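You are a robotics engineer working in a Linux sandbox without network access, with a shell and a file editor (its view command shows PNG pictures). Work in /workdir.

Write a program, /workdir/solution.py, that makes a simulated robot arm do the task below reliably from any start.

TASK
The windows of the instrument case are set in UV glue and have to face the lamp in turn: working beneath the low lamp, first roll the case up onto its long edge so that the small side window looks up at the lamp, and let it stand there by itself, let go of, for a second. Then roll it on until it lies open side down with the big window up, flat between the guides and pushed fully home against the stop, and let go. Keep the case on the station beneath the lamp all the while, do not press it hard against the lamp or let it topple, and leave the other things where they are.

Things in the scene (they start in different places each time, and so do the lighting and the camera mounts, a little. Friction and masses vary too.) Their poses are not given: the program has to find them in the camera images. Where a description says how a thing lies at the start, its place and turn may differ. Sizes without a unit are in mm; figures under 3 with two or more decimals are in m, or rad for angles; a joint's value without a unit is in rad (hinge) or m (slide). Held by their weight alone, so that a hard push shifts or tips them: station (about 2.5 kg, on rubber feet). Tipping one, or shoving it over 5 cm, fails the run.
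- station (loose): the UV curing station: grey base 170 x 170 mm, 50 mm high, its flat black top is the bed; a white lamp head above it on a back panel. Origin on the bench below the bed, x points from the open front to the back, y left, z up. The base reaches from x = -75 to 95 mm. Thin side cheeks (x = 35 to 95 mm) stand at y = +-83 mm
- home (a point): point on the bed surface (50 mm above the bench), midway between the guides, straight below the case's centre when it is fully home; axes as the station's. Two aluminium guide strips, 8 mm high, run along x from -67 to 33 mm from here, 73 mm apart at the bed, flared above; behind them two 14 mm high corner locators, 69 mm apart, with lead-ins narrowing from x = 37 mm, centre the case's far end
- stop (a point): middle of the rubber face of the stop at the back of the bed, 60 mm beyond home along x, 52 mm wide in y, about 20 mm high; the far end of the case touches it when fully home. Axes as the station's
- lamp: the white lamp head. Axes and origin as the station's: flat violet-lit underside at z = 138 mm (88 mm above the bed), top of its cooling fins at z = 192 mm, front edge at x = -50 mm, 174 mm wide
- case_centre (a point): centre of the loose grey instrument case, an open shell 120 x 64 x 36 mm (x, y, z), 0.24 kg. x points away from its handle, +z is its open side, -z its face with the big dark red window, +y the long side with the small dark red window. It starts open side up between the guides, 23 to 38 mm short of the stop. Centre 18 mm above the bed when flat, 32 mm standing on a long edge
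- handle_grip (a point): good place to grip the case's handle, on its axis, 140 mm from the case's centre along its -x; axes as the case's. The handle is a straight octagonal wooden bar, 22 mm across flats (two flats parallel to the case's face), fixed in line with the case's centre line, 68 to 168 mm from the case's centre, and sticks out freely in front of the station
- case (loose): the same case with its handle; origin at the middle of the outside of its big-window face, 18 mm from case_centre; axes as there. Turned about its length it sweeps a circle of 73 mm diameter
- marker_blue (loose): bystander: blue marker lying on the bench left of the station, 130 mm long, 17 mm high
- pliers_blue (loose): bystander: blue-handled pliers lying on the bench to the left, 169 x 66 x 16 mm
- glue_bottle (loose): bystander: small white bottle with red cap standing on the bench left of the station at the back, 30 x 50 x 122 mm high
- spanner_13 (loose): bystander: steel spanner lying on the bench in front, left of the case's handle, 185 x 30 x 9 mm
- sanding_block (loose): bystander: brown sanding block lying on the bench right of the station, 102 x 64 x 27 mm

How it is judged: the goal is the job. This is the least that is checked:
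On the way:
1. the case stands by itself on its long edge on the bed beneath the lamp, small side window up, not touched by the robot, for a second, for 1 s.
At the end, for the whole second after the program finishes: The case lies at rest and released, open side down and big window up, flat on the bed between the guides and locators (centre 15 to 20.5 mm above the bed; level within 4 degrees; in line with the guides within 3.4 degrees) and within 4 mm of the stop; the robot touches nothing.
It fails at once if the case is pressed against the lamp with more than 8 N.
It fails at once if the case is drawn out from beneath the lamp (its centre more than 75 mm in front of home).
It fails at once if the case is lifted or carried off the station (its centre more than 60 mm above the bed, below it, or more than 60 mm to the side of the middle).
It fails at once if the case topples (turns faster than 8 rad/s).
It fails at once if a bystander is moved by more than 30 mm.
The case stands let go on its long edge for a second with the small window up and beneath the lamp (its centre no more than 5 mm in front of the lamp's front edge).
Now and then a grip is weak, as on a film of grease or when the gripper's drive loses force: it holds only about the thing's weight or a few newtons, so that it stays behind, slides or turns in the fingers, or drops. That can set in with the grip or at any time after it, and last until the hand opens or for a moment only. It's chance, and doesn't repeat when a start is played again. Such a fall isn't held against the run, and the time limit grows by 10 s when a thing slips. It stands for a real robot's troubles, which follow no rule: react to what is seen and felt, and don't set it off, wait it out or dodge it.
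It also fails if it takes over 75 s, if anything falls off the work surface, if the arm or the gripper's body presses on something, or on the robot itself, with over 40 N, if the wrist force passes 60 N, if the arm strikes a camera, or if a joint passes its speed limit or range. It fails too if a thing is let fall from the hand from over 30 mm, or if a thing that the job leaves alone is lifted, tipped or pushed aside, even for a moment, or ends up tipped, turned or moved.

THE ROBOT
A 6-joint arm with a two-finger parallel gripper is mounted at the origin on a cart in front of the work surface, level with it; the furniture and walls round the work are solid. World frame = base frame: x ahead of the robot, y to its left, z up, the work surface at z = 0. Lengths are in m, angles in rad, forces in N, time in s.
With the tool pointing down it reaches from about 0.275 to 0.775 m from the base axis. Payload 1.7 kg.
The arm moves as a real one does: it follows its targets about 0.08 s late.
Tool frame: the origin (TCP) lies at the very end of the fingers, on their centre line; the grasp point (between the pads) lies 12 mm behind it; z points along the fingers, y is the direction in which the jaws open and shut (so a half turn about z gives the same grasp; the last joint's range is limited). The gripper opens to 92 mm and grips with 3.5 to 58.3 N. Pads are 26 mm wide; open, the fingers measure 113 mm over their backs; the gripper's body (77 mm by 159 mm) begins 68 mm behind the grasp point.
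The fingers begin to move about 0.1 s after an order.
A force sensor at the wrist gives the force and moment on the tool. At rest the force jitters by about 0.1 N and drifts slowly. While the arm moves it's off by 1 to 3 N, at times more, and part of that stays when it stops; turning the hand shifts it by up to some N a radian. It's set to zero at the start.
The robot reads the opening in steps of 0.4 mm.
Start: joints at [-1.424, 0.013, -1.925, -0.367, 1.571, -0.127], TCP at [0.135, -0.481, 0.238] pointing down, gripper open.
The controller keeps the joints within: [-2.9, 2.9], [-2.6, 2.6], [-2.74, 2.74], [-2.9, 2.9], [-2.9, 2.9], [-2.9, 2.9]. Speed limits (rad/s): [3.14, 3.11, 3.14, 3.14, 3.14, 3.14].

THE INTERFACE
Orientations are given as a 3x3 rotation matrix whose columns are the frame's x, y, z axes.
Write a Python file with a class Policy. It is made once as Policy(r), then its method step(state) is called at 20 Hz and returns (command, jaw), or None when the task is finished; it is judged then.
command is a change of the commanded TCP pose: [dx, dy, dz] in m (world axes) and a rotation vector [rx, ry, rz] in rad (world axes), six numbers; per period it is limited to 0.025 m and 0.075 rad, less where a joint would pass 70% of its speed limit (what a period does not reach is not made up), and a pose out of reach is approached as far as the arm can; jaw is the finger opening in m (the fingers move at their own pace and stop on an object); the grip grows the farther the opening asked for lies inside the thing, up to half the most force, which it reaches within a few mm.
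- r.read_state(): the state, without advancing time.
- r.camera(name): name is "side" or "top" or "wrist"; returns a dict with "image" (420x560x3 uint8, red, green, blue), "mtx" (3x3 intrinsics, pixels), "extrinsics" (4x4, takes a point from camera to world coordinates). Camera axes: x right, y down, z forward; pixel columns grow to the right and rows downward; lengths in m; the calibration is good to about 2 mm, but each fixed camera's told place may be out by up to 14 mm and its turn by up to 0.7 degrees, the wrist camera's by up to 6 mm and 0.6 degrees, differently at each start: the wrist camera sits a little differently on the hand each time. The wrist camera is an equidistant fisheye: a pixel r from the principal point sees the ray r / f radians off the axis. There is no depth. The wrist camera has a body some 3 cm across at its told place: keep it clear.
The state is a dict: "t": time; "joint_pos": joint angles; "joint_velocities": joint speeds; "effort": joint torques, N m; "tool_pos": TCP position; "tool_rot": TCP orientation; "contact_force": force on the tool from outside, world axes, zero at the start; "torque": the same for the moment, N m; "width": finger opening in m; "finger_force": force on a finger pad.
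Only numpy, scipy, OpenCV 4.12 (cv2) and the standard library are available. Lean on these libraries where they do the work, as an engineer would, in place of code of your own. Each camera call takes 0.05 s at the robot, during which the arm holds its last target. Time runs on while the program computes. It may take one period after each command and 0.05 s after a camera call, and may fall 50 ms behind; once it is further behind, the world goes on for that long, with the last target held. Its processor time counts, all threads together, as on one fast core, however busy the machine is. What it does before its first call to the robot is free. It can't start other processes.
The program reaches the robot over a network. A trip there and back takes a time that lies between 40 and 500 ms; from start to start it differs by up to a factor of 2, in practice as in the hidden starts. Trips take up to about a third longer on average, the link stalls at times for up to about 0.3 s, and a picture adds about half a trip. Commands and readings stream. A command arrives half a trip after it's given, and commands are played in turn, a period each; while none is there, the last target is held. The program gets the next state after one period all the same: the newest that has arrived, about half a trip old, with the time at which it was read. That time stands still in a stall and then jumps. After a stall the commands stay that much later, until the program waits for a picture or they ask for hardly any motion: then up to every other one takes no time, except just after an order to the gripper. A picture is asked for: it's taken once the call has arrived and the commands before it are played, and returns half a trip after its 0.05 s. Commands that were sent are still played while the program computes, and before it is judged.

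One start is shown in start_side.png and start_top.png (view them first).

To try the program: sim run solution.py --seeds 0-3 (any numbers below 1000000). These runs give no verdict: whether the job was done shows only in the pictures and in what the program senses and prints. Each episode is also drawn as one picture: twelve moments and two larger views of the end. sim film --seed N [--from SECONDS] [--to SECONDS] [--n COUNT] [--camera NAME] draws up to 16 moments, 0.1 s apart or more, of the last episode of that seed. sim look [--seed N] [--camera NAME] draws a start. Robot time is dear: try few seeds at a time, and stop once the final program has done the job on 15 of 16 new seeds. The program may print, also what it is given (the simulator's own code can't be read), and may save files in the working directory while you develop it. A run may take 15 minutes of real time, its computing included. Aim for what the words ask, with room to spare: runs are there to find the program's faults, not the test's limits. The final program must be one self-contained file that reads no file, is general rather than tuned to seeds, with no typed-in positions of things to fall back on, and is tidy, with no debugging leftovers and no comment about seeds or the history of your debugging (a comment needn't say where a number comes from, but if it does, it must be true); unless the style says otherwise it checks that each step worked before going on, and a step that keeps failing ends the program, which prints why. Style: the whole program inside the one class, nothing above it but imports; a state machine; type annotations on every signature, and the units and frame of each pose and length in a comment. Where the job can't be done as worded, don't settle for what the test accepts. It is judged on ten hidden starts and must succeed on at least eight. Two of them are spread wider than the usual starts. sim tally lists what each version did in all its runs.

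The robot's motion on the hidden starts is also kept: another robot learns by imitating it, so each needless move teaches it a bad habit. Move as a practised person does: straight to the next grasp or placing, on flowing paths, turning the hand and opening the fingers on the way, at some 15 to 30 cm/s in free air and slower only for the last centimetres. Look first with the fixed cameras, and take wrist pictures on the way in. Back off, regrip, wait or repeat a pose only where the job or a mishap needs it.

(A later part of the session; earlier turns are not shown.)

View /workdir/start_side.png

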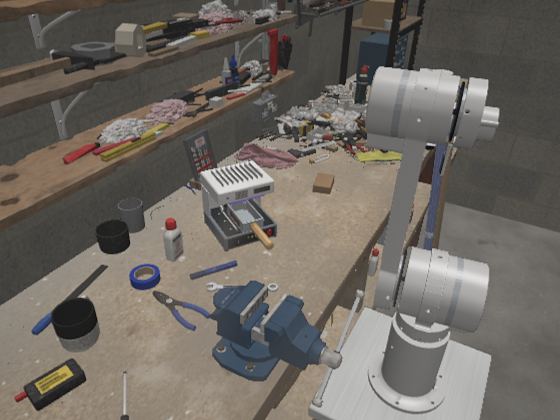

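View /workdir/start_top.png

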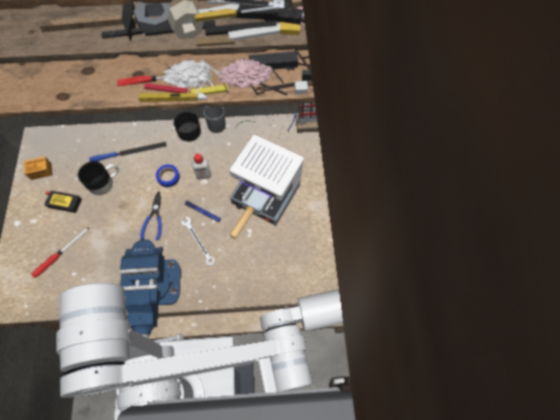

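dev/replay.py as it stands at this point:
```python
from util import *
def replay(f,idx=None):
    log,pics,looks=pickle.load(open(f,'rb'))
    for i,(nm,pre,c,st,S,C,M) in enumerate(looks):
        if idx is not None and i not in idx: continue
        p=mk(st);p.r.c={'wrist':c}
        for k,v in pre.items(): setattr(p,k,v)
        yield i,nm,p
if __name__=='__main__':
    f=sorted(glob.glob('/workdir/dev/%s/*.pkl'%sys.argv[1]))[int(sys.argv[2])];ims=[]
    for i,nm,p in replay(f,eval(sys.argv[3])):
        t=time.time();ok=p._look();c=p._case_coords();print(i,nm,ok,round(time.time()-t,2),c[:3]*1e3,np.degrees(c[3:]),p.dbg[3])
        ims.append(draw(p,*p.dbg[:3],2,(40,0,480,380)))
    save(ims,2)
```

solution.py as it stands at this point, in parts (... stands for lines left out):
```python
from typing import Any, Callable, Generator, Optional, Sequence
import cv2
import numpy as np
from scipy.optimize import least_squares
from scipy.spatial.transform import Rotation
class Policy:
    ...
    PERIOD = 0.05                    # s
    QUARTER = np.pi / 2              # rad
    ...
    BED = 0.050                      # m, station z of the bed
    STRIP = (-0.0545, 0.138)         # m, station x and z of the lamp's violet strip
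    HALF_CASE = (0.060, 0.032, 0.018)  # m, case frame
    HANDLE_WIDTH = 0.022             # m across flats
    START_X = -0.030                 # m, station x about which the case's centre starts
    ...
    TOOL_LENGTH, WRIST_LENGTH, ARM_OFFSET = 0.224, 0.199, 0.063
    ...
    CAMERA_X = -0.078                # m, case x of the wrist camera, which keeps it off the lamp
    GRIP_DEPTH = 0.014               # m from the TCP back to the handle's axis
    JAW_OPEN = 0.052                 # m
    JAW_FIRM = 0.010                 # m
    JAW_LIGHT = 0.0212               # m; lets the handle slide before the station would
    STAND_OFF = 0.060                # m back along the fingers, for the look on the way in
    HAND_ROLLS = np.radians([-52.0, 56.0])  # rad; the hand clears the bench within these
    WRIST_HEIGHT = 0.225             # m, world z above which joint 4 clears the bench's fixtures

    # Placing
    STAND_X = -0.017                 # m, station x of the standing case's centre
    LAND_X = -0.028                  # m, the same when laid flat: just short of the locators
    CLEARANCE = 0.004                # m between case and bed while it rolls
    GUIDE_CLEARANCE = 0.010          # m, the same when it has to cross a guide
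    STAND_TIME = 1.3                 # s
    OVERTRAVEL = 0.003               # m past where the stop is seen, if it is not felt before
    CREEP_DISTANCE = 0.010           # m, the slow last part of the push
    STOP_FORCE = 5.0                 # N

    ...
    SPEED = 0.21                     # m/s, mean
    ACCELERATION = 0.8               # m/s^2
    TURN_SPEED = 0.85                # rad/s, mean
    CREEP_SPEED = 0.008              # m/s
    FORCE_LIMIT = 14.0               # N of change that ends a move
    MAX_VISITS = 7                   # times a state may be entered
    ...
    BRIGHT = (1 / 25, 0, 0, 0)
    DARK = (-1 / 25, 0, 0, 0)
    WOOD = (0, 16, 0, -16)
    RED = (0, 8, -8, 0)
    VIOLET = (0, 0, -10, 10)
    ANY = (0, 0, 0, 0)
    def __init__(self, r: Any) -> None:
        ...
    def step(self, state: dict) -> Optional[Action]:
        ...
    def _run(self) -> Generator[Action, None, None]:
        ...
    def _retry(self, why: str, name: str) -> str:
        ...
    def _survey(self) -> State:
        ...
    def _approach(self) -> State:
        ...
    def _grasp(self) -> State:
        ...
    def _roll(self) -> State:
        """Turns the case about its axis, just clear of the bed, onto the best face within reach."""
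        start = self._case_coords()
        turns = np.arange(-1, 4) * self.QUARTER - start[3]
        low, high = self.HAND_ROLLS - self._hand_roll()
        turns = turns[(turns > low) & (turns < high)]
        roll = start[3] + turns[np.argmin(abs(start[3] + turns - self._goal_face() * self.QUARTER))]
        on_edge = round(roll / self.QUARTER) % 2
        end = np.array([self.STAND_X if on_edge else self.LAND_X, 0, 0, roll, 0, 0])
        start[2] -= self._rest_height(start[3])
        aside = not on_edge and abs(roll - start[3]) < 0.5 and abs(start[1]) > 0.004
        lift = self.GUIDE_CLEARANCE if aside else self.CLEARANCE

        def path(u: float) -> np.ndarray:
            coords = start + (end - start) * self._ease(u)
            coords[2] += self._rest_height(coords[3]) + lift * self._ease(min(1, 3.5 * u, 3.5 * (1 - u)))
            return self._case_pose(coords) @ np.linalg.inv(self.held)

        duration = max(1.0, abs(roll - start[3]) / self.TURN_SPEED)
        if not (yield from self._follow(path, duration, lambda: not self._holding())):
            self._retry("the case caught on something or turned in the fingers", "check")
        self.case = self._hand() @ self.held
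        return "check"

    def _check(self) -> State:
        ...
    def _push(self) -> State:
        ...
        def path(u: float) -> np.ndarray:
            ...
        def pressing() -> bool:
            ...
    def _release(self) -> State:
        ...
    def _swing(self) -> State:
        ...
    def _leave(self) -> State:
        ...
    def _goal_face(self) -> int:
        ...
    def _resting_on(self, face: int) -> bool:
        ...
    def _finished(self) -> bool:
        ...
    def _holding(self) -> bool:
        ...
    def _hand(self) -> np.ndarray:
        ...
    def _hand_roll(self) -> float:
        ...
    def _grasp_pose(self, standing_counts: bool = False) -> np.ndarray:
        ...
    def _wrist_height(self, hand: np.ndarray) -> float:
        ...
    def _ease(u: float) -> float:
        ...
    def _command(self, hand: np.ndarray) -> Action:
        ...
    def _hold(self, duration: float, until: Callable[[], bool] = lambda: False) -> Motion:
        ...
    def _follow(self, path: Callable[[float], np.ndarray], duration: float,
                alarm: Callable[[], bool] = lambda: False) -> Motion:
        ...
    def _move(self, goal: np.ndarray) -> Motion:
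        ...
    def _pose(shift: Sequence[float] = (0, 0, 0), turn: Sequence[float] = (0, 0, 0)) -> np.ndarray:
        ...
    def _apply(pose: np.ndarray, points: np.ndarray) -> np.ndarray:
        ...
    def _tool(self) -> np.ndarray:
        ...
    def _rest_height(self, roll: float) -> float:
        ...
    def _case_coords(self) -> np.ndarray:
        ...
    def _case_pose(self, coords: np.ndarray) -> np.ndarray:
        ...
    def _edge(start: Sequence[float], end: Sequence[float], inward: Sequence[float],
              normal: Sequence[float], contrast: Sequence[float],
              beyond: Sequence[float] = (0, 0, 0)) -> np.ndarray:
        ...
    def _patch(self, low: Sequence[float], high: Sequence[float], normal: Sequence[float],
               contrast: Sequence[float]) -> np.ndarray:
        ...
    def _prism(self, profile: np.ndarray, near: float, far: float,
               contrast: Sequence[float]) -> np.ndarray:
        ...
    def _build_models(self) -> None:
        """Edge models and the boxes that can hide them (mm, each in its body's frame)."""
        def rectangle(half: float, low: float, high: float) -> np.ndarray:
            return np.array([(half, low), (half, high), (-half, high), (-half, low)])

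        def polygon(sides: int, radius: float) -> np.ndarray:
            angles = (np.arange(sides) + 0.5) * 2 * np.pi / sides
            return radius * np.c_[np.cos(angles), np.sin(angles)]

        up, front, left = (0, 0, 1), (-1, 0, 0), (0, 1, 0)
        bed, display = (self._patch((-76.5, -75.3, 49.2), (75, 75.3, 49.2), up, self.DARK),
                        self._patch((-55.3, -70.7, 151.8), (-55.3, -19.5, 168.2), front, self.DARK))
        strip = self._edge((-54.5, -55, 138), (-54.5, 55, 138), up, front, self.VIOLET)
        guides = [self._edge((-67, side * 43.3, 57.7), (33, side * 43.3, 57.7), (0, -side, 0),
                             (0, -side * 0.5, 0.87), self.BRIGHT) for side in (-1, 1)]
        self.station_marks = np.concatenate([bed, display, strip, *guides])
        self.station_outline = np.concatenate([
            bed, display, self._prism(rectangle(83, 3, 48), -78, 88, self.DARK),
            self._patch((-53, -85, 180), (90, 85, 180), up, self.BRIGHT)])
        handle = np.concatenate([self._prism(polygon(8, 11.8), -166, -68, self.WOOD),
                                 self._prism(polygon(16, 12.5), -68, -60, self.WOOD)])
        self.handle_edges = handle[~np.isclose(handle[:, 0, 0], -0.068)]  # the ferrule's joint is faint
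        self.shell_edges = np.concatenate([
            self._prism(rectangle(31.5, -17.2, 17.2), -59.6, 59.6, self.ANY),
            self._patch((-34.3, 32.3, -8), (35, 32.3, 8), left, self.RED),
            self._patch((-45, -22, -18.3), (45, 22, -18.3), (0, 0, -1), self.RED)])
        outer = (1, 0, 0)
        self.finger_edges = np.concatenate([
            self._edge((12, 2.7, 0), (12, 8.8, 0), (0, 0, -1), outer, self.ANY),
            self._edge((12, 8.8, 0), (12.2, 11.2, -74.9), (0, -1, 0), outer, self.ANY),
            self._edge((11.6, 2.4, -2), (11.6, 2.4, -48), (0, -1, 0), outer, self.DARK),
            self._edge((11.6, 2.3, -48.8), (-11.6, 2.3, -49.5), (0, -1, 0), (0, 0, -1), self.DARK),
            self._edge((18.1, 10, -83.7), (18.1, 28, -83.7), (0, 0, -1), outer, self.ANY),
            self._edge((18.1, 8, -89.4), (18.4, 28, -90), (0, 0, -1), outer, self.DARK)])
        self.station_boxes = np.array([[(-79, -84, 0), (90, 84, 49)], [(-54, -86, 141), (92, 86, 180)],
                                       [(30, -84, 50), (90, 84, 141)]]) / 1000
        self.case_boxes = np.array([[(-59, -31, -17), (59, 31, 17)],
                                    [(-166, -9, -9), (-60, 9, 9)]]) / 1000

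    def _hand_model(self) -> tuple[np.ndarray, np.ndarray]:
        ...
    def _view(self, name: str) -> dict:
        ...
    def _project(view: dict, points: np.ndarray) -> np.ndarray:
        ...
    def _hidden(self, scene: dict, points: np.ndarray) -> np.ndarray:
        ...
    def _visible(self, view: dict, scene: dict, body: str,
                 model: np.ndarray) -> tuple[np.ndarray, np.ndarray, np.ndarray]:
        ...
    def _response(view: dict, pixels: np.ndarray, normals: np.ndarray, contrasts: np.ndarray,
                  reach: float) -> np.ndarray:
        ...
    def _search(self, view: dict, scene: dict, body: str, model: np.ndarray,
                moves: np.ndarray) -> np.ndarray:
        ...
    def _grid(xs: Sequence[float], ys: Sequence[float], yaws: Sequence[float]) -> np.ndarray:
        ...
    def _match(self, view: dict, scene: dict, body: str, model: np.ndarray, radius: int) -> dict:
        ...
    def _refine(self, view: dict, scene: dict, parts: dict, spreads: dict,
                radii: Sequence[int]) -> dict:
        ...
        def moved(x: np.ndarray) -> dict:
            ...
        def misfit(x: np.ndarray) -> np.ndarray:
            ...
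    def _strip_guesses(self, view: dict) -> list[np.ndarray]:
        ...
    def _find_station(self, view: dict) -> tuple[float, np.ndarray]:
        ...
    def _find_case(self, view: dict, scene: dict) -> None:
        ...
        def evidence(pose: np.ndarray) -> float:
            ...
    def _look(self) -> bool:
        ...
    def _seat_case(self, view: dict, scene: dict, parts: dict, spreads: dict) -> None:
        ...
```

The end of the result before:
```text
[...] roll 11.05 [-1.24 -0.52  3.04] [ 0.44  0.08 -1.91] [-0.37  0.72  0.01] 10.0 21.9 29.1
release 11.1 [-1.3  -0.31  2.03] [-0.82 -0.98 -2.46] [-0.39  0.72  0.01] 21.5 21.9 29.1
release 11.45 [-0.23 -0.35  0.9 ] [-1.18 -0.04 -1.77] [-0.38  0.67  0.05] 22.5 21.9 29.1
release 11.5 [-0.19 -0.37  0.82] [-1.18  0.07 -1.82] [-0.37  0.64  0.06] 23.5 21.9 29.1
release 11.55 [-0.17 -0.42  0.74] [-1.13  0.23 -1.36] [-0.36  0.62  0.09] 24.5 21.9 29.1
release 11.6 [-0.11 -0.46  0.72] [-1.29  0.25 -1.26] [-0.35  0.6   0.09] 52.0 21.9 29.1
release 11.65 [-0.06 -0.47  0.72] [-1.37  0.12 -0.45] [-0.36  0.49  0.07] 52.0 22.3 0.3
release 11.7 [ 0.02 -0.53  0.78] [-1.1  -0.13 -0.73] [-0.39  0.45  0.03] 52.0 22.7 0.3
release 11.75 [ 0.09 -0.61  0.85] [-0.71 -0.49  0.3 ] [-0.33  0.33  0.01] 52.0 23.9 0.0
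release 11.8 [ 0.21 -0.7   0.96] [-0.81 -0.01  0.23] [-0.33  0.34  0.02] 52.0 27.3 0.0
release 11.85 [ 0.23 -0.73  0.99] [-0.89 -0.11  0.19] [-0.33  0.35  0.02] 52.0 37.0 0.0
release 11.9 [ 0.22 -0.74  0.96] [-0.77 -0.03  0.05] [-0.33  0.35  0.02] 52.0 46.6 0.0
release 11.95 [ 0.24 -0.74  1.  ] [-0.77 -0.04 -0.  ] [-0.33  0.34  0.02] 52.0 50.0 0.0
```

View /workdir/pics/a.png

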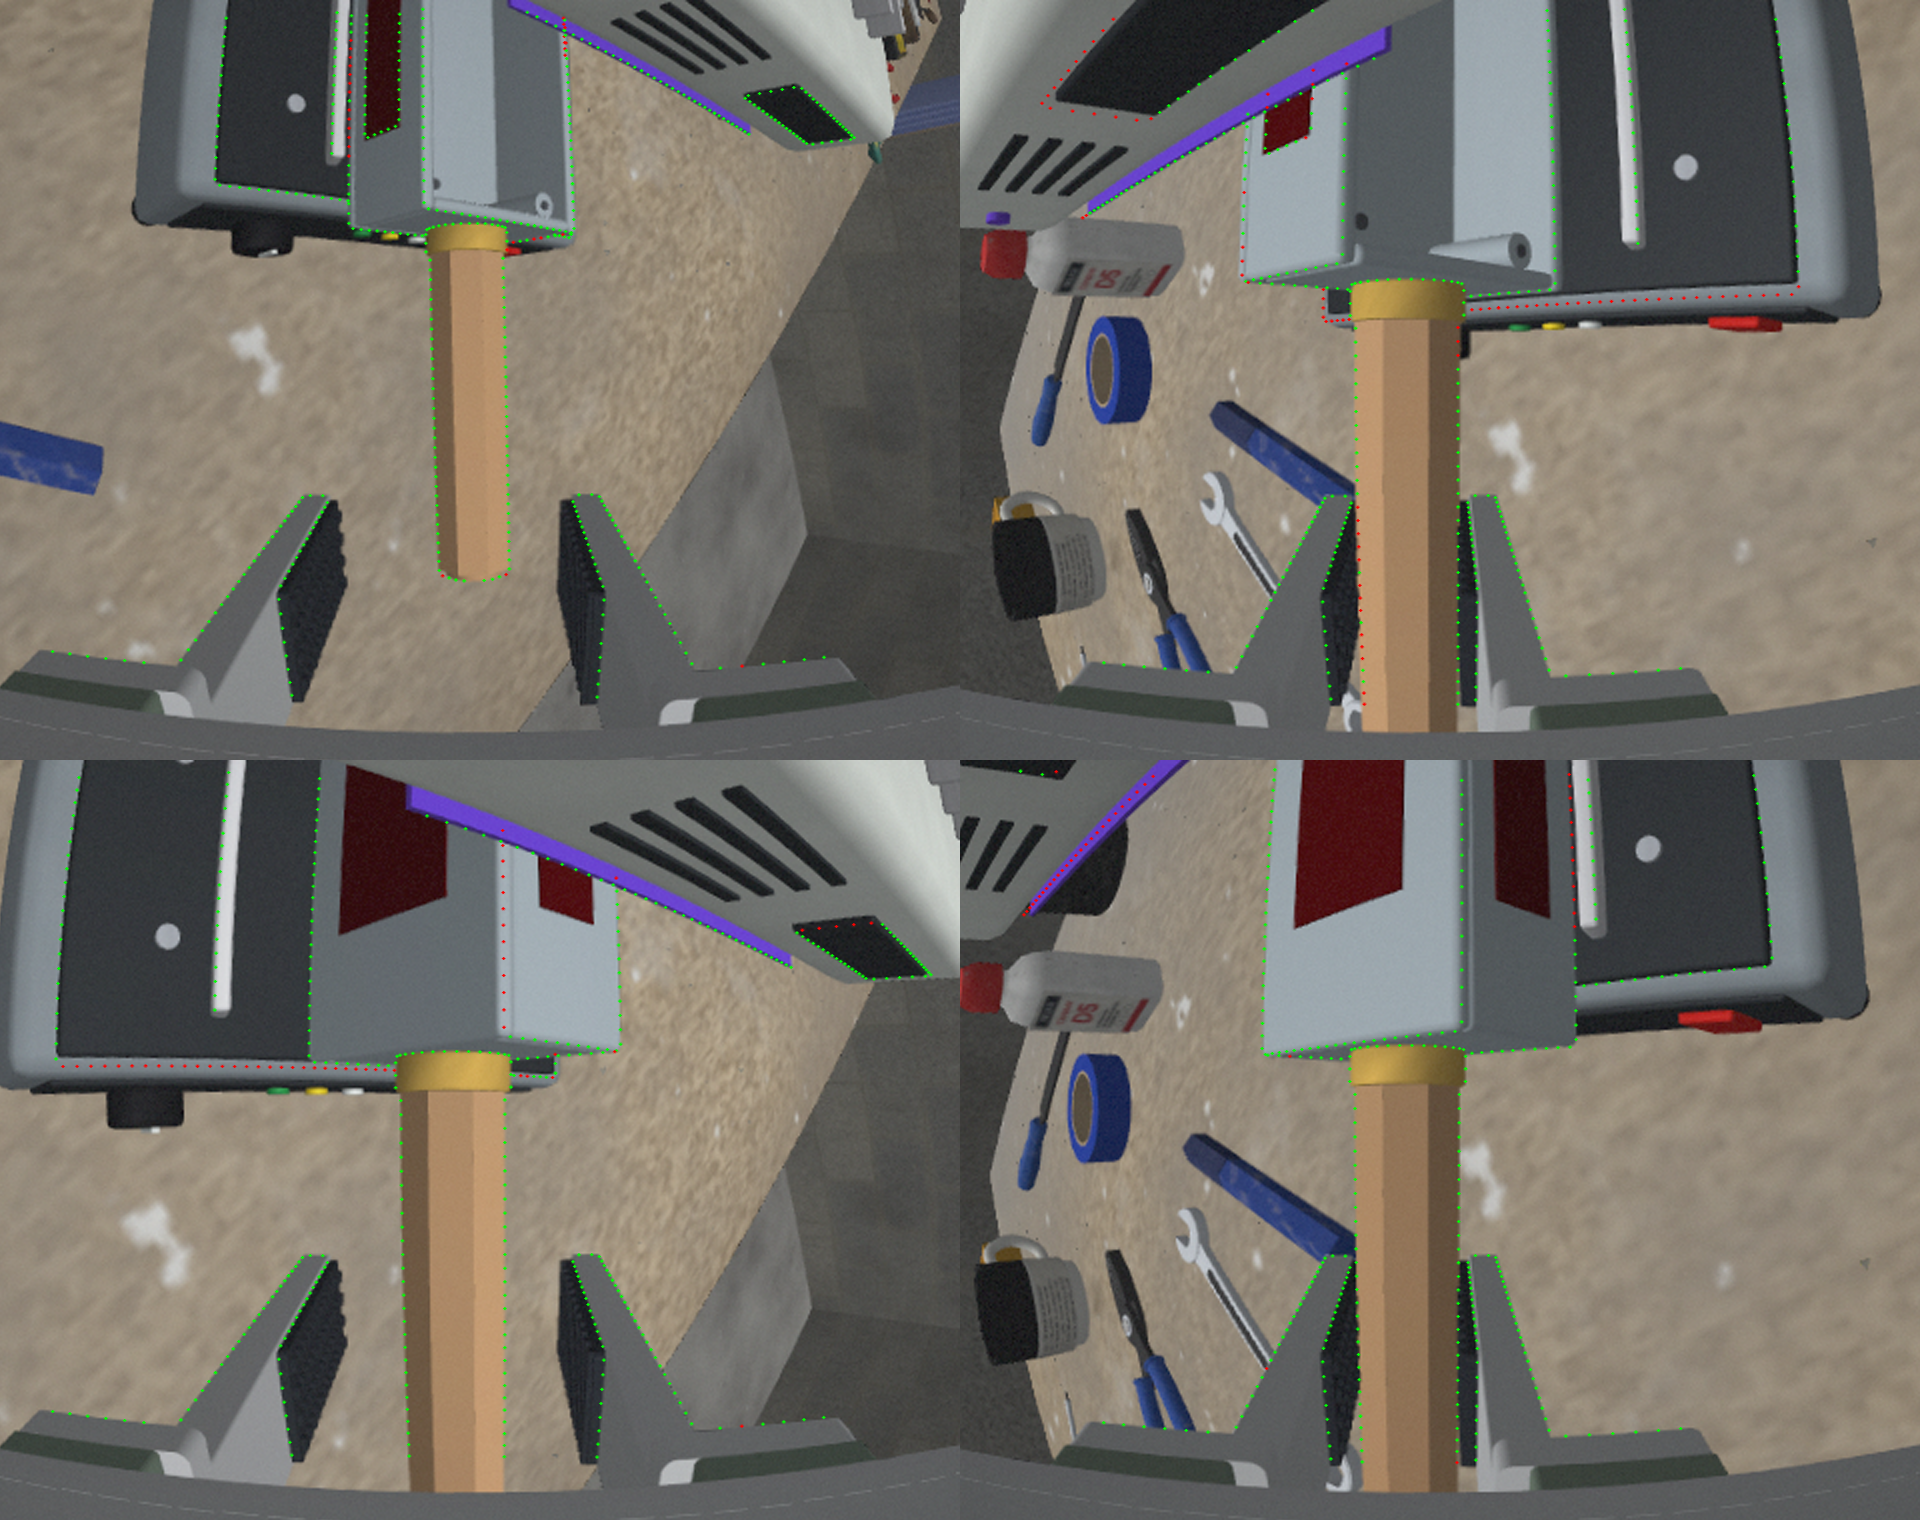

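```bash
cd /workdir; cat > dev/bp.py <<'E'
from replay import *
f=sorted(glob.glob('/workdir/dev/r1/*.pkl'))[-1]
for i,nm,p in replay(f,[2,3]):
    p._look();v,sc,_,_=p.dbg;C=p.case@p._pose(turn=(np.pi,0,0));E=np.linalg.inv(C)@sc['camera']
    for u,w in ([(339,934),(446,895)] if i==2 else [(1295-960,927),(1402-960,889)]):
        q=(np.array([u/2+40-.25,(w-760)/2-.25])-v['mtx'][:2,2])/v['mtx'][0,0];r=np.linalg.norm(q);d=E[:3,:3]@np.r_[q/r*np.sin(r),np.cos(r)]
        print((E[:3,3]+d*(-.0183-E[2,3])/d[2])*1e3)
E
cd dev; python3 bp.py
```

```text
[-32.01 -17.5  -18.3 ]
[-31.9  18.1 -18.3]
[-32.29 -16.94 -18.3 ]
[-31.92  17.71 -18.3 ]
```

```bash
cd /workdir; sed -i 's/(-45, -22, -18.3), (45, 22, -18.3)/(-32, -17.5, -18.3), (32, 17.5, -18.3)/' solution.py
cat > dev/cal.py <<'E'
from replay import *
from scipy.optimize import least_squares
from scipy.sparse import lil_matrix
files=[f for t in sys.argv[2:] for f in sorted(glob.glob('/workdir/dev/%s/*.pkl'%t))]
RAD=int(sys.argv[1]);D=[];runs=[]
for k,f in enumerate(files):
    for i,nm,p in replay(f,range(7)):
        if not p._look(): continue
        v,sc,parts,_=p.dbg;c=p._case_coords();Ms={}
        for b,m in parts.items():
            M=p._match(v,sc,b,m,RAD if b=='station' else 3)
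            idx=[np.argmin(abs(m[:,0,:3]-q).sum(1)) for q in M['points']];M['m']=m[idx];Ms[b]=M
        if not runs or runs[-1][0]!=k: runs.append((k,p.station,p.told_mount,p.mount))
        D.append((len(runs)-1,nm,v,sc['tool'],Ms,c,p.state['width']))
E3=np.eye(3);names={}
def basis(b,M,w):
    P=M['points']*1e3;B={}
    def add(n,i,d): B.setdefault(n,np.zeros_like(P))[i]=np.array(d)*1e-3;names.setdefault(n,len(names))
    for i,(q,m) in enumerate(zip(P,M['m'])):
        con=tuple(m[5]);t=m[1,:3]
        if b=='tool':
            y=abs(q[1])-w*500;sy=np.sign(q[1])
            g='tip' if abs(q[2])<.01 else 'car' if q[2]<-80 else 'padb' if abs(t[0])>.9 else 'padt' if con[0] else 'out'
            add('t_x',i,[1,0,0]) if g!='padb' else None
            if g in('padb','padt','out'): add('t_%s_y'%g,i,[0,sy,0])
            if g in('padt','out'): add('t_%s_slope'%g,i,[0,sy*-q[2]/50,0])
            if g=='car': add('t_car_x',i,[1,0,0]);add('t_car_z',i,[0,0,1])
        elif b=='case' and con==p.WOOD:
            r=np.hypot(*q[1:]);add('h_r' if q[0]<-68 else 'f_r',i,[0,q[1]/r,q[2]/r])
            if abs(t[0])<.1: add('h_end' if q[0]<-68 else 'f_x',i,[1,0,0])
        else:
            for a in range(3):
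                if abs(t[a])<.01:
                    sym=(b=='case' or (a==1 and q[2]<100));val=round(abs(q[a]) if sym else q[a],2)
                    n='%s_%s_%s%g'%(b[0],{p.RED:'red',p.DARK:'dark',p.BRIGHT:'br',p.VIOLET:'v',p.ANY:'any'}[con],'xyz'[a],val)
                    if n.startswith('s_dark_x-76') or n.startswith('c_any_x'): continue
                    add(n,i,E3[a]*(np.sign(q[a]) if sym else 1))
    return B
Bs=[{b:basis(b,M,d[6]) for b,M in d[4].items()} for d in D];N=len(names);NR=len(runs)
Bs=[{b:([names[n] for n in B],np.array(list(B.values()))) for b,B in BB.items()} for BB in Bs]
def res(x,info=False):
    d=x[:N];rr=x[N:N+9*NR].reshape(-1,9);cc=x[N+9*NR:].reshape(-1,9);r=[d*1.0];out=[]
    SM=[(S0@p._pose((*q[:2]*1e-3,0),(0,0,q[2]*.01)),M0@p._pose(q[3:6]*1e-3,q[6:]*.01),Mt) for (k,S0,Mt,M0),q in zip(runs,rr)]
    for S,Mm,Mt in SM: e=v6(np.linalg.inv(Mt)@Mm);r.append(e/np.r_[3,3,3,.3,.3,.3]*3)
    for (k,nm,v,t,Ms,c,w),B,q in zip(D,Bs,cc):
        S,Mm,_=SM[k];S=S@p._pose((*q[6:8]*1e-3,0),(0,0,q[8]*.01));p.station=S;c=c.copy();held=nm=='check'
        c[3]=round(c[3]/p.QUARTER)*p.QUARTER;c[2]=p._rest_height(c[3]);c[4]=0
        cq=c+q[:6]*np.r_[1e-3,1e-3,1e-3,.01,.01,.01];C=p._case_pose(cq);r.append(q[2:5]*(1 if held else 100));r.append(q[6:]*(1 if nm=='release' else 100))
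        for b,m in Ms.items():
            P=m['points']+np.tensordot(d[B[b][0]],B[b][1],1);T=np.linalg.inv(t@Mm)@{'tool':t,'station':S,'case':C}[b]
            e=m['strength']*np.sum((p._project(v,p._apply(T,P))-m['pixels'])*m['normals'],1);r.append(np.sign(e)*np.sqrt(np.log1p(e*e/.5)*.5))
        if info: print(k,nm,cq[:3]*1e3,np.degrees(cq[3:]),q[6:],'in tool',(np.linalg.inv(t)@C@[-.125,0,0,1])[:3]*1e3,[round(float(np.std(a)),2) for a in r[-3:]])
    if info:
        for S,Mm,Mt in SM: print(xyw(S),v6(np.linalg.inv(Mt)@Mm))
    return np.concatenate(r)
x=np.zeros(N+9*NR+9*len(D))
r=least_squares(res,x,max_nfev=14);res(r.x,True);print({n:round(float(r.x[i]),2) for n,i in sorted(names.items())})
E
cd dev; time OMP_NUM_THREADS=4 python3 cal.py 8 r1
```

```text
0 approach [-26.38   1.75  68.  ] [0.   0.   0.89] [ 0.  0. -0.] in tool [ 8.82  3.71 54.31] [0.29, 0.42, 0.47]
0 check [-16.45  -0.78  83.7 ] [90.99  0.79  0.76] [-0.01  0.   -0.  ] in tool [ -4.28  -0.3  -14.92] [0.36, 0.45, 0.42]
0 swing [-17.08  -2.52  82.  ] [90.    0.   -0.07] [ 0.01 -0.    0.  ] in tool [ -6.78   1.26 -13.32] [0.3, 0.48, 0.36]
0 check [-30.54  -2.    68.38] [179.65   0.5    0.24] [-0. -0.  0.] in tool [ -5.46  -0.26 -14.73] [0.36, 0.28, 0.37]
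0 release [-29.46  -2.14  68.  ] [180.    -0.    -0.08] [-0.18  0.12  0.38] in tool [ -6.14   0.55 -14.04] [0.39, 0.26, 0.37]
0 swing [-29.16  -2.09  68.  ] [180.     0.     0.44] [ 0. -0.  0.] in tool [ -4.86   0.02 -14.47] [0.28, 0.42, 0.31]
0 check [-19.98   1.32  81.51] [-89.62   0.48   0.18] [-0.  0. -0.] in tool [ -6.07  -0.26 -15.09] [0.35, 0.48, 0.42]
[ 547.2  -316.41  -32.96] [-1.95 -2.66  1.87 -0.08  0.24  0.23]
{'c_any_y31.5': 0.15, 'c_any_z17.2': -0.05, 'c_red_x32': -0.32, 'c_red_x34.3': 0.22, 'c_red_y17.5': 0.09, 'c_red_y32.3': -0.41, 'c_red_z18.3': -0.27, 'c_red_z8': -0.16, 'f_r': -0.12, 'f_x': 0.06, 'h_end': 0.13, 'h_r': 0.02, 's_br_y43.3': -0.33, 's_br_z57.7': 0.21, 's_dark_x-55.3': -0.55, 's_dark_y-19.5': 1.09, 's_dark_y-70.7': -0.76, 's_dark_y75.3': -1.04, 's_dark_z151.8': -0.99, 's_dark_z168.2': -0.83, 's_dark_z49.2': -2.07, 's_v_x-54.5': 0.09, 's_v_z138': -2.37, 't_car_x': -0.36, 't_car_z': -0.08, 't_out_slope': -0.03, 't_out_y': 0.19, 't_padb_y': 0.42, 't_padt_slope': 0.16, 't_padt_y': -0.01, 't_x': -0.94}

real	0m19.807s
user	0m28.151s
sys	0m0.412s
```

```bash
cd /workdir; python3 - <<'E'
s=open('solution.py').read()
def rep(a,b):
    global s
    assert a in s,a
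    s=s.replace(a,b)
rep("CLEARANCE = 0.004                # m between case and bed while it rolls","CLEARANCE = 0.006                # m between case and bed while it rolls\n    SINK = 0.0015                    # m aimed below the bed, as the arm stops a little short")
rep("self.LAND_X, 0, 0, roll, 0, 0])","self.LAND_X, 0, -self.SINK, roll, 0, 0])")
rep("(-55.3, -70.7, 151.8), (-55.3, -19.5, 168.2)","(-55.8, -71.2, 151.3), (-55.8, -18.8, 167.7)")
rep("(-54.5, -55, 138), (-54.5, 55, 138)","(-54.5, -55, 136.5), (-54.5, 55, 136.5)")
rep("(-34.3, 32.3, -8), (35, 32.3, 8)","(-34.5, 32, -7.8), (34.5, 32, 7.8)")
rep("(-32, -17.5, -18.3), (32, 17.5, -18.3)","(-31.7, -17.6, -18), (31.7, 17.6, -18)")
open('solution.py','w').write(s)
E
python3 dev/wrap.py r2; sim run dev/run.py --seeds 1-4
```

```text
seed 1: ran (37.8 s, 2.45 s of it while the program computed)
  peaks (forces smoothed over 0.04 s; joint_speed as a share of its limit): {'wrist_N': 20.26, 'joint_speed': 0.39}
  printed:
    /workdir/dev/r2/1799218624320353915.pkl
    2.4 approach True [-31.1  -1.4  68. ] [0.  0.  0.9] st [ 561.3 -337.7] -23.9 cpu 0.82 lean -1 [0.92, 0.98, 0.97]
          free [-30.7  -3.9  63.7] [0.9 1.2 0.5]
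    5.6 check True [-15.3  -3.6  82. ] [90.   0.  -1.3] st [ 561.6 -335.5] -23.5 cpu 0.64 lean -1 [0.99, 0.97, 0.97]
          free [-15.4  -2.4  80.9] [90.   0.9 -0.4]
    8.1 swing True [-16.3  -2.   82. ] [90.   0.   0.1] st [ 561.5 -338.2] -24.1 cpu 0.42 lean -1 [0.94, 0.98, 0.83]
          free [-16.   -2.7  80.6] [89.2  0.1  0.1]
    10.7 check True [-28.2  -3.2  68. ] [180.    0.   -0.1] st [ 561.5 -335.8] -23.9 cpu 0.69 lean -1 [0.98, 1.0, 0.89]
          free [-27.7  -0.7  66.1] [180.8  -0.2  -0.3]
    13.2 release True [-6.6 -3.4 68. ] [180.    0.   -0.4] st [ 561.4 -335.9] -24.1 cpu 0.67 lean -1 [0.99, 0.44, 0.91]
          free [-6.2 -1.8 66.3] [180.8  -0.   -0.8]
    13.2 s: the case is not home; going to 'swing'.
    14.3 swing False [-6.6 -3.4 68. ] [180.    0.   -0.4] st [ 561.4 -335.9] -24.1 cpu 0.41 lean -1 [0.97, 0.32, 1.0]
          free [-6.2 -1.8 66.3] [180.8  -0.   -0.8]
    14.3 s: the wrist camera does not see the case; going to 'approach'.
    15.2 approach False [-6.6 -3.4 68. ] [180.    0.   -0.4] st [ 561.4 -335.9] -24.1 cpu 0.53 lean -1 [0.99, 0.45, 0.98]
          free [-6.2 -1.8 66.3] [180.8  -0.   -0.8]
    15.2 s: the wrist camera does not see the case; going to 'approach'.
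    15.5 approach True [-5.9 -2.8 68. ] [180.    0.   -0.3] st [ 560.3 -336.2] -24.3 cpu 0.58 lean -1 [1.0, 0.47, 0.94]
          free [-5.6 -0.9 66.2] [180.6   0.   -0.4]
    18.6 release False [-0.  -2.8 68. ] [180.    0.   -0.3] st [ 560.3 -336.2] -24.3 cpu 0.49 lean -1 [1.0, 0.36, 0.98]
          free [-5.6 -0.9 66.2] [180.6   0.   -0.4]
    19.3 s: the handle is no longer between the fingers; going to 'approach'.
    19.6 approach True [-6.8 -2.6 68. ] [180.    0.   -0.4] st [ 561.2 -336.6] -24.3 cpu 0.66 lean -1 [1.0, 0.51, 0.94]
          free [-6.5 -0.7 66.2] [180.7  -0.   -0.5]
    22.9 release False [ 0.  -2.6 68. ] [180.    0.   -0.4] st [ 561.2 -336.6] -24.3 cpu 0.45 lean -1 [0.98, 0.41, 0.96]
          free [-6.5 -0.7 66.2] [180.7  -0.   -0.5]
    23.6 s: the handle is no longer between the fingers; going to 'approach'.
    24.0 approach True [-6.7 -2.6 68. ] [180.    0.   -0.7] st [ 561.3 -336.8] -24.3 cpu 0.70 lean -1 [0.99, 0.53, 0.95]
          free [-6.5 -1.  66.5] [180.6  -0.   -0.8]
    27.2 release False [ 0.  -2.6 68. ] [180.    0.   -0.7] st [ 561.3 -336.8] -24.3 cpu 0.45 lean -1 [0.99, 0.4, 1.0]
          free [-6.5 -1.  66.5] [180.6  -0.   -0.8]
    27.9 s: the handle is no longer between the fingers; going to 'approach'.
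    28.2 approach True [-6.4 -2.8 68. ] [180.    0.   -1.1] st [ 561.4 -336.7] -24.2 cpu 0.67 lean -1 [1.0, 0.52, 0.95]
          free [-6.2 -1.1 66.5] [180.6  -0.   -1.2]
    31.4 release False [ 0.  -2.8 68. ] [180.    0.   -1.1] st [ 561.4 -336.7] -24.2 cpu 0.41 lean -1 [0.99, 0.39, 1.0]
          free [-6.2 -1.1 66.5] [180.6  -0.   -1.2]
    32.1 s: the handle is no longer between the fingers; going to 'approach'.
    32.5 approach True [-6.1 -2.8 68. ] [180.    0.   -1.4] st [ 561.5 -336.7] -24.1 cpu 0.69 lean -1 [1.0, 0.53, 0.95]
          free [-5.9 -1.  66.4] [180.6   0.   -1.5]
    35.7 release False [ 0.  -2.8 68. ] [180.    0.   -1.4] st [ 561.5 -336.7] -24.1 cpu 0.50 lean -1 [1.0, 0.34, 0.99]
          free [-5.9 -1.  66.4] [180.6   0.   -1.5]
    36.5 s: the handle is no longer between the fingers; going to 'approach'.
    Giving up at 'approach': the handle is no longer between the fingers.
     survey@0.0 approach@0.3 grasp@2.4 roll@3.6 check@5.5 release@5.6 swing@6.1 grasp@8.1 roll@8.7 check@10.6 push@10.7 release@12.5 swing@13.2 approach@14.3 approach@15.2 grasp@15.5 push@16.6 release@17.9 approach@19.3 grasp@19.6 push@20.9 release@22.1 approach@23.6 grasp@24.0 push@25.2 release@26.4 approach@27.9 grasp@28.2 push@29.4 release@30.7 approach@32.1 grasp@32.5 push@33.7 release@34.9
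seed 2: ran (20.37 s, 1.08 s of it while the program computed)
  peaks (forces smoothed over 0.04 s; joint_speed as a share of its limit): {'wrist_N': 17.82, 'joint_speed': 0.43}
  printed:
    /workdir/dev/r2/1799218624675380187.pkl
    2.9 approach True [-28.9   1.2  68. ] [ 0.   0.  -0.8] st [ 564. -284.] -31.7 cpu 0.98 lean 10 [0.98, 1.0, 0.9]
          free [-28.7  -0.2  66.8] [-0.6  0.1 -0.9]
    6.2 check True [-17.5  -1.1  82. ] [90.   0.  -0.2] st [ 564.1 -283.1] -31.5 cpu 0.54 lean 10 [0.99, 0.95, 0.87]
          free [-17.1   1.2  79.8] [90.3  0.5  0.4]
    8.7 swing True [-16.9  -1.3  82. ] [90.   0.  -0.3] st [ 564.1 -284.6] -31.6 cpu 0.69 lean 10 [0.97, 0.96, 0.88]
          free [-16.9  -1.3  81.7] [89.2  0.2 -0.3]
    11.3 check True [-27.4  -1.3  68. ] [180.    0.   -0.5] st [ 564.1 -282.8] -31.2 cpu 0.75 lean 10 [0.98, 0.91, 1.0]
          free [-27.2  -0.9  67.4] [179.7  -0.1  -0.5]
    13.9 release True [-6.4 -2.9 68. ] [180.    0.   -0.6] st [ 564.6 -283.7] -31.3 cpu 0.66 lean 10 [0.83, 0.99, 0.99]
          free [-6.5 -3.  68. ] [180.    0.3  -0.3]
    13.9 s: the case is not home; going to 'swing'.
    15.0 swing True [-6.4 -2.9 68. ] [180.    0.   -0.6] st [ 564.5 -283.7] -31.3 cpu 0.62 lean 10 [0.81, 0.99, 0.98]
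          free [-6.6 -3.1 68.2] [180.    0.2  -0.3]
    18.2 release True [-0.4 -2.9 68. ] [180.    0.   -0.6] st [ 564.8 -284.1] -31.3 cpu 0.64 lean 10 [0.83, 0.99, 1.0]
          free [-0.5 -3.  68.1] [179.9   0.3  -0.3]
    Done: the case has stood on its edge and lies face up against the stop.
     survey@0.0 approach@0.5 grasp@2.9 roll@4.2 check@6.0 release@6.2 swing@6.7 grasp@8.7 roll@9.3 check@11.2 push@11.3 release@13.1 swing@13.9 grasp@15.0 push@15.6 release@17.5 leave@18.2
seed 3: ran (37.89 s, 2.24 s of it while the program computed)
  peaks (forces smoothed over 0.04 s; joint_speed as a share of its limit): {'wrist_N': 25.04, 'joint_speed': 0.41}
  printed:
    /workdir/dev/r2/1799218624284325713.pkl
    2.8 approach True [-36.4  -0.   68. ] [ 0.   0.  -0.5] st [ 600.4 -262.1] -23.3 cpu 0.58 lean 3 [1.0, 0.97, 0.98]
          free [-36.3  -1.   66.8] [-0.5  0.  -0.6]
    6.0 check True [-17.5  -3.   82. ] [90.   0.  -0.7] st [ 600.7 -260.2] -22.9 cpu 0.68 lean 3 [0.99, 0.99, 0.99]
          free [-17.3  -1.   80.3] [91.   0.5 -0.1]
    8.5 swing True [-17.1  -1.7  82. ] [90.   0.  -0.1] st [ 600.6 -262.4] -23.3 cpu 0.44 lean 3 [1.0, 1.0, 0.94]
          free [-16.9  -1.9  81.9] [88.9 -0.2  0. ]
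    11.1 check True [-26.7  -2.1  68. ] [180.    0.   -0.6] st [ 600.5 -260.1] -22.9 cpu 0.78 lean 3 [0.98, 1.0, 0.95]
          free [-26.8  -0.9  66.8] [180.    0.6   0.2]
    13.6 release False [ 0.  -2.1 68. ] [180.    0.   -0.6] st [ 600.5 -260.1] -22.9 cpu 0.51 lean 3 [1.0, 0.35, 0.98]
          free [-26.8  -0.9  66.8] [180.    0.6   0.2]
    14.4 s: the handle is no longer between the fingers; going to 'approach'.
    14.7 approach True [-6.3 -3.4 68. ] [180.    0.   -0.6] st [ 599.2 -260. ] -23.1 cpu 0.64 lean 3 [0.98, 0.58, 0.98]
          free [-6.  -1.3 66.1] [180.9   0.3  -0.4]
    18.0 release False [ 0.  -3.4 68. ] [180.    0.   -0.6] st [ 599.2 -260. ] -23.1 cpu 0.49 lean 3 [0.99, 0.38, 0.99]
          free [-6.  -1.3 66.1] [180.9   0.3  -0.4]
    18.8 s: the handle is no longer between the fingers; going to 'approach'.
    19.1 approach True [-5.8 -3.  68. ] [180.    0.   -0.8] st [ 599.4 -260.2] -23.2 cpu 0.67 lean 3 [0.99, 0.55, 0.97]
          free [-5.5 -1.5 66.5] [180.5   0.2  -0.7]
    22.3 release False [ 0. -3. 68.] [180.    0.   -0.8] st [ 599.4 -260.2] -23.2 cpu 0.37 lean 3 [0.98, 0.38, 0.98]
          free [-5.5 -1.5 66.5] [180.5   0.2  -0.7]
    23.0 s: the handle is no longer between the fingers; going to 'approach'.
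    23.3 approach True [-5.6 -3.1 68. ] [180.   0.  -1.] st [ 599.6 -260.3] -23.3 cpu 0.54 lean 3 [0.99, 0.52, 0.98]
          free [-5.3 -1.4 66.3] [180.7   0.3  -0.9]
    26.6 release False [ 0.  -3.1 68. ] [180.   0.  -1.] st [ 599.6 -260.3] -23.3 cpu 0.46 lean 3 [0.99, 0.38, 0.95]
          free [-5.3 -1.4 66.3] [180.7   0.3  -0.9]
    27.4 s: the handle is no longer between the fingers; going to 'approach'.
    27.7 approach True [-5.3 -3.  68. ] [180.    0.   -1.2] st [ 600.  -260.5] -23.4 cpu 0.72 lean 3 [0.99, 0.53, 0.96]
          free [-5.  -1.5 66.6] [180.4   0.1  -1.1]
    31.0 release False [ 0. -3. 68.] [180.    0.   -1.2] st [ 600.  -260.5] -23.4 cpu 0.59 lean 3 [0.99, 0.36, 0.94]
          free [-5.  -1.5 66.6] [180.4   0.1  -1.1]
    31.8 s: the handle is no longer between the fingers; going to 'approach'.
    32.1 approach True [-5.1 -2.9 68. ] [180.    0.   -1.4] st [ 600.4 -260.7] -23.4 cpu 0.61 lean 3 [1.0, 0.53, 0.96]
          free [-4.8 -1.4 66.6] [180.5   0.2  -1.2]
    35.4 release False [ 0.  -2.9 68. ] [180.    0.   -1.4] st [ 600.4 -260.7] -23.4 cpu 0.41 lean 3 [0.99, 0.38, 0.97]
          free [-4.8 -1.4 66.6] [180.5   0.2  -1.2]
    36.1 s: the handle is no longer between the fingers; going to 'approach'.
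    36.4 approach True [-4.9 -2.8 68. ] [180.    0.   -1.6] st [ 600.9 -260.9] -23.5 cpu 0.58 lean 3 [0.99, 0.53, 0.96]
          free [-4.5 -1.9 67.1] [180.   -0.1  -1.7]
    Giving up at 'grasp': the handle is no longer between the fingers.
     survey@0.0 approach@0.4 grasp@2.8 roll@4.0 check@5.8 release@6.0 swing@6.5 grasp@8.5 roll@9.1 check@10.9 push@11.1 release@12.9 approach@14.4 grasp@14.7 push@15.9 release@17.3 approach@18.8 grasp@19.1 push@20.2 release@21.6 approach@23.0 grasp@23.3 push@24.5 release@25.9 approach@27.4 grasp@27.7 push@28.8 release@30.2 approach@31.8 grasp@32.1 push@33.2 release@34.6 approach@36.1
seed 4: ran (22.25 s, 1.87 s of it while the program computed)
  peaks (forces smoothed over 0.04 s; joint_speed as a share of its limit): {'wrist_N': 18.6, 'joint_speed': 0.42}
  printed:
    /workdir/dev/r2/1799218624752210245.pkl
    2.5 approach True [-28.9  -0.7  68. ] [ 0.   0.  -0.8] st [ 520.9 -310.1] -31.7 cpu 0.88 lean 7 [1.0, 0.79, 0.96]
          free [-28.6  -4.1  62.4] [ 0.5  2.2 -2. ]
    5.6 check True [-14.9  -1.1  82. ] [90.   0.  -0.4] st [ 520.8 -309.2] -31.6 cpu 0.55 lean 7 [0.97, 0.99, 0.93]
          free [-15.5  -1.2  81.7] [90.8  1.3  0.8]
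    8.1 swing True [-16.1  -2.2  82. ] [90.   0.  -0.1] st [ 521.2 -310.2] -31.7 cpu 0.60 lean 7 [0.98, 0.99, 0.83]
          free [-16.5  -2.   82.1] [89.2  0.7 -0.6]
    10.8 check True [-28.1  -1.9  68. ] [180.    0.   -0.4] st [ 520.6 -309. ] -31.6 cpu 0.57 lean 7 [0.97, 1.0, 0.93]
          free [-28.1  -2.1  68. ] [179.6  -0.1  -0.6]
    13.9 release True [-15.6  -2.6  68. ] [180.    0.   -0.8] st [ 521.  -309.7] -31.6 cpu 0.65 lean 7 [0.96, 0.85, 0.6]
          free [-15.6  -3.1  68.5] [180.1   0.2  -0.5]
    13.9 s: the case is not home; going to 'swing'.
    15.0 swing True [-21.3  -2.6  68. ] [180.    0.   -0.7] st [ 520.8 -309.6] -31.7 cpu 0.72 lean 7 [0.94, 0.96, 0.98]
          free [-21.5  -2.7  68.2] [180.    0.1  -0.6]
    17.9 release False [ 0.  -2.6 68. ] [180.    0.   -0.7] st [ 520.8 -309.6] -31.7 cpu 0.50 lean 7 [1.0, 0.31, 0.99]
          free [-21.5  -2.7  68.2] [180.    0.1  -0.6]
    18.7 s: the handle is no longer between the fingers; going to 'approach'.
    19.0 approach False [ 0.  -2.6 68. ] [180.    0.   -0.7] st [ 520.8 -309.6] -31.7 cpu 0.51 lean 7 [0.96, 0.42, 0.99]
          free [-21.5  -2.7  68.2] [180.    0.1  -0.6]
    19.0 s: the wrist camera does not see the case; going to 'approach'.
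    19.4 approach False [ 0.  -2.6 68. ] [180.    0.   -0.7] st [ 520.8 -309.6] -31.7 cpu 0.38 lean 7 [0.94, 0.42, 0.98]
          free [-21.5  -2.7  68.2] [180.    0.1  -0.6]
    19.4 s: the wrist camera does not see the case; going to 'approach'.
    19.7 approach False [ 0.  -2.6 68. ] [180.    0.   -0.7] st [ 520.8 -309.6] -31.7 cpu 0.58 lean 7 [0.94, 0.43, 0.98]
          free [-21.5  -2.7  68.2] [180.    0.1  -0.6]
    19.7 s: the wrist camera does not see the case; going to 'approach'.
    20.0 approach False [ 0.  -2.6 68. ] [180.    0.   -0.7] st [ 520.8 -309.6] -31.7 cpu 0.51 lean 7 [0.94, 0.44, 0.99]
          free [-21.5  -2.7  68.2] [180.    0.1  -0.6]
    20.0 s: the wrist camera does not see the case; going to 'approach'.
    20.4 approach False [ 0.  -2.6 68. ] [180.    0.   -0.7] st [ 520.8 -309.6] -31.7 cpu 0.56 lean 7 [0.94, 0.44, 0.99]
          free [-21.5  -2.7  68.2] [180.    0.1  -0.6]
    20.4 s: the wrist camera does not see the case; going to 'approach'.
    20.8 approach False [ 0.  -2.6 68. ] [180.    0.   -0.7] st [ 520.8 -309.6] -31.7 cpu 0.51 lean 7 [0.94, 0.43, 0.99]
          free [-21.5  -2.7  68.2] [180.    0.1  -0.6]
    20.8 s: the wrist camera does not see the case; going to 'approach'.
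    Giving up at 'approach': the wrist camera does not see the case.
     survey@0.0 approach@0.3 grasp@2.5 roll@3.6 check@5.5 release@5.6 swing@6.2 grasp@8.1 roll@8.8 check@10.6 push@10.8 release@13.2 swing@13.9 grasp@15.0 push@15.7 release@17.2 approach@18.7 approach@19.0 approach@19.4 approach@19.7 approach@20.0 approach@20.4
seed 1 drawn, picture: /workdir/pics/film_22_1.png
seed 2 drawn, picture: /workdir/pics/film_22_2.png
seed 3 drawn, picture: /workdir/pics/film_22_3.png
seed 4 drawn, picture: /workdir/pics/film_22_4.png
4 run
```

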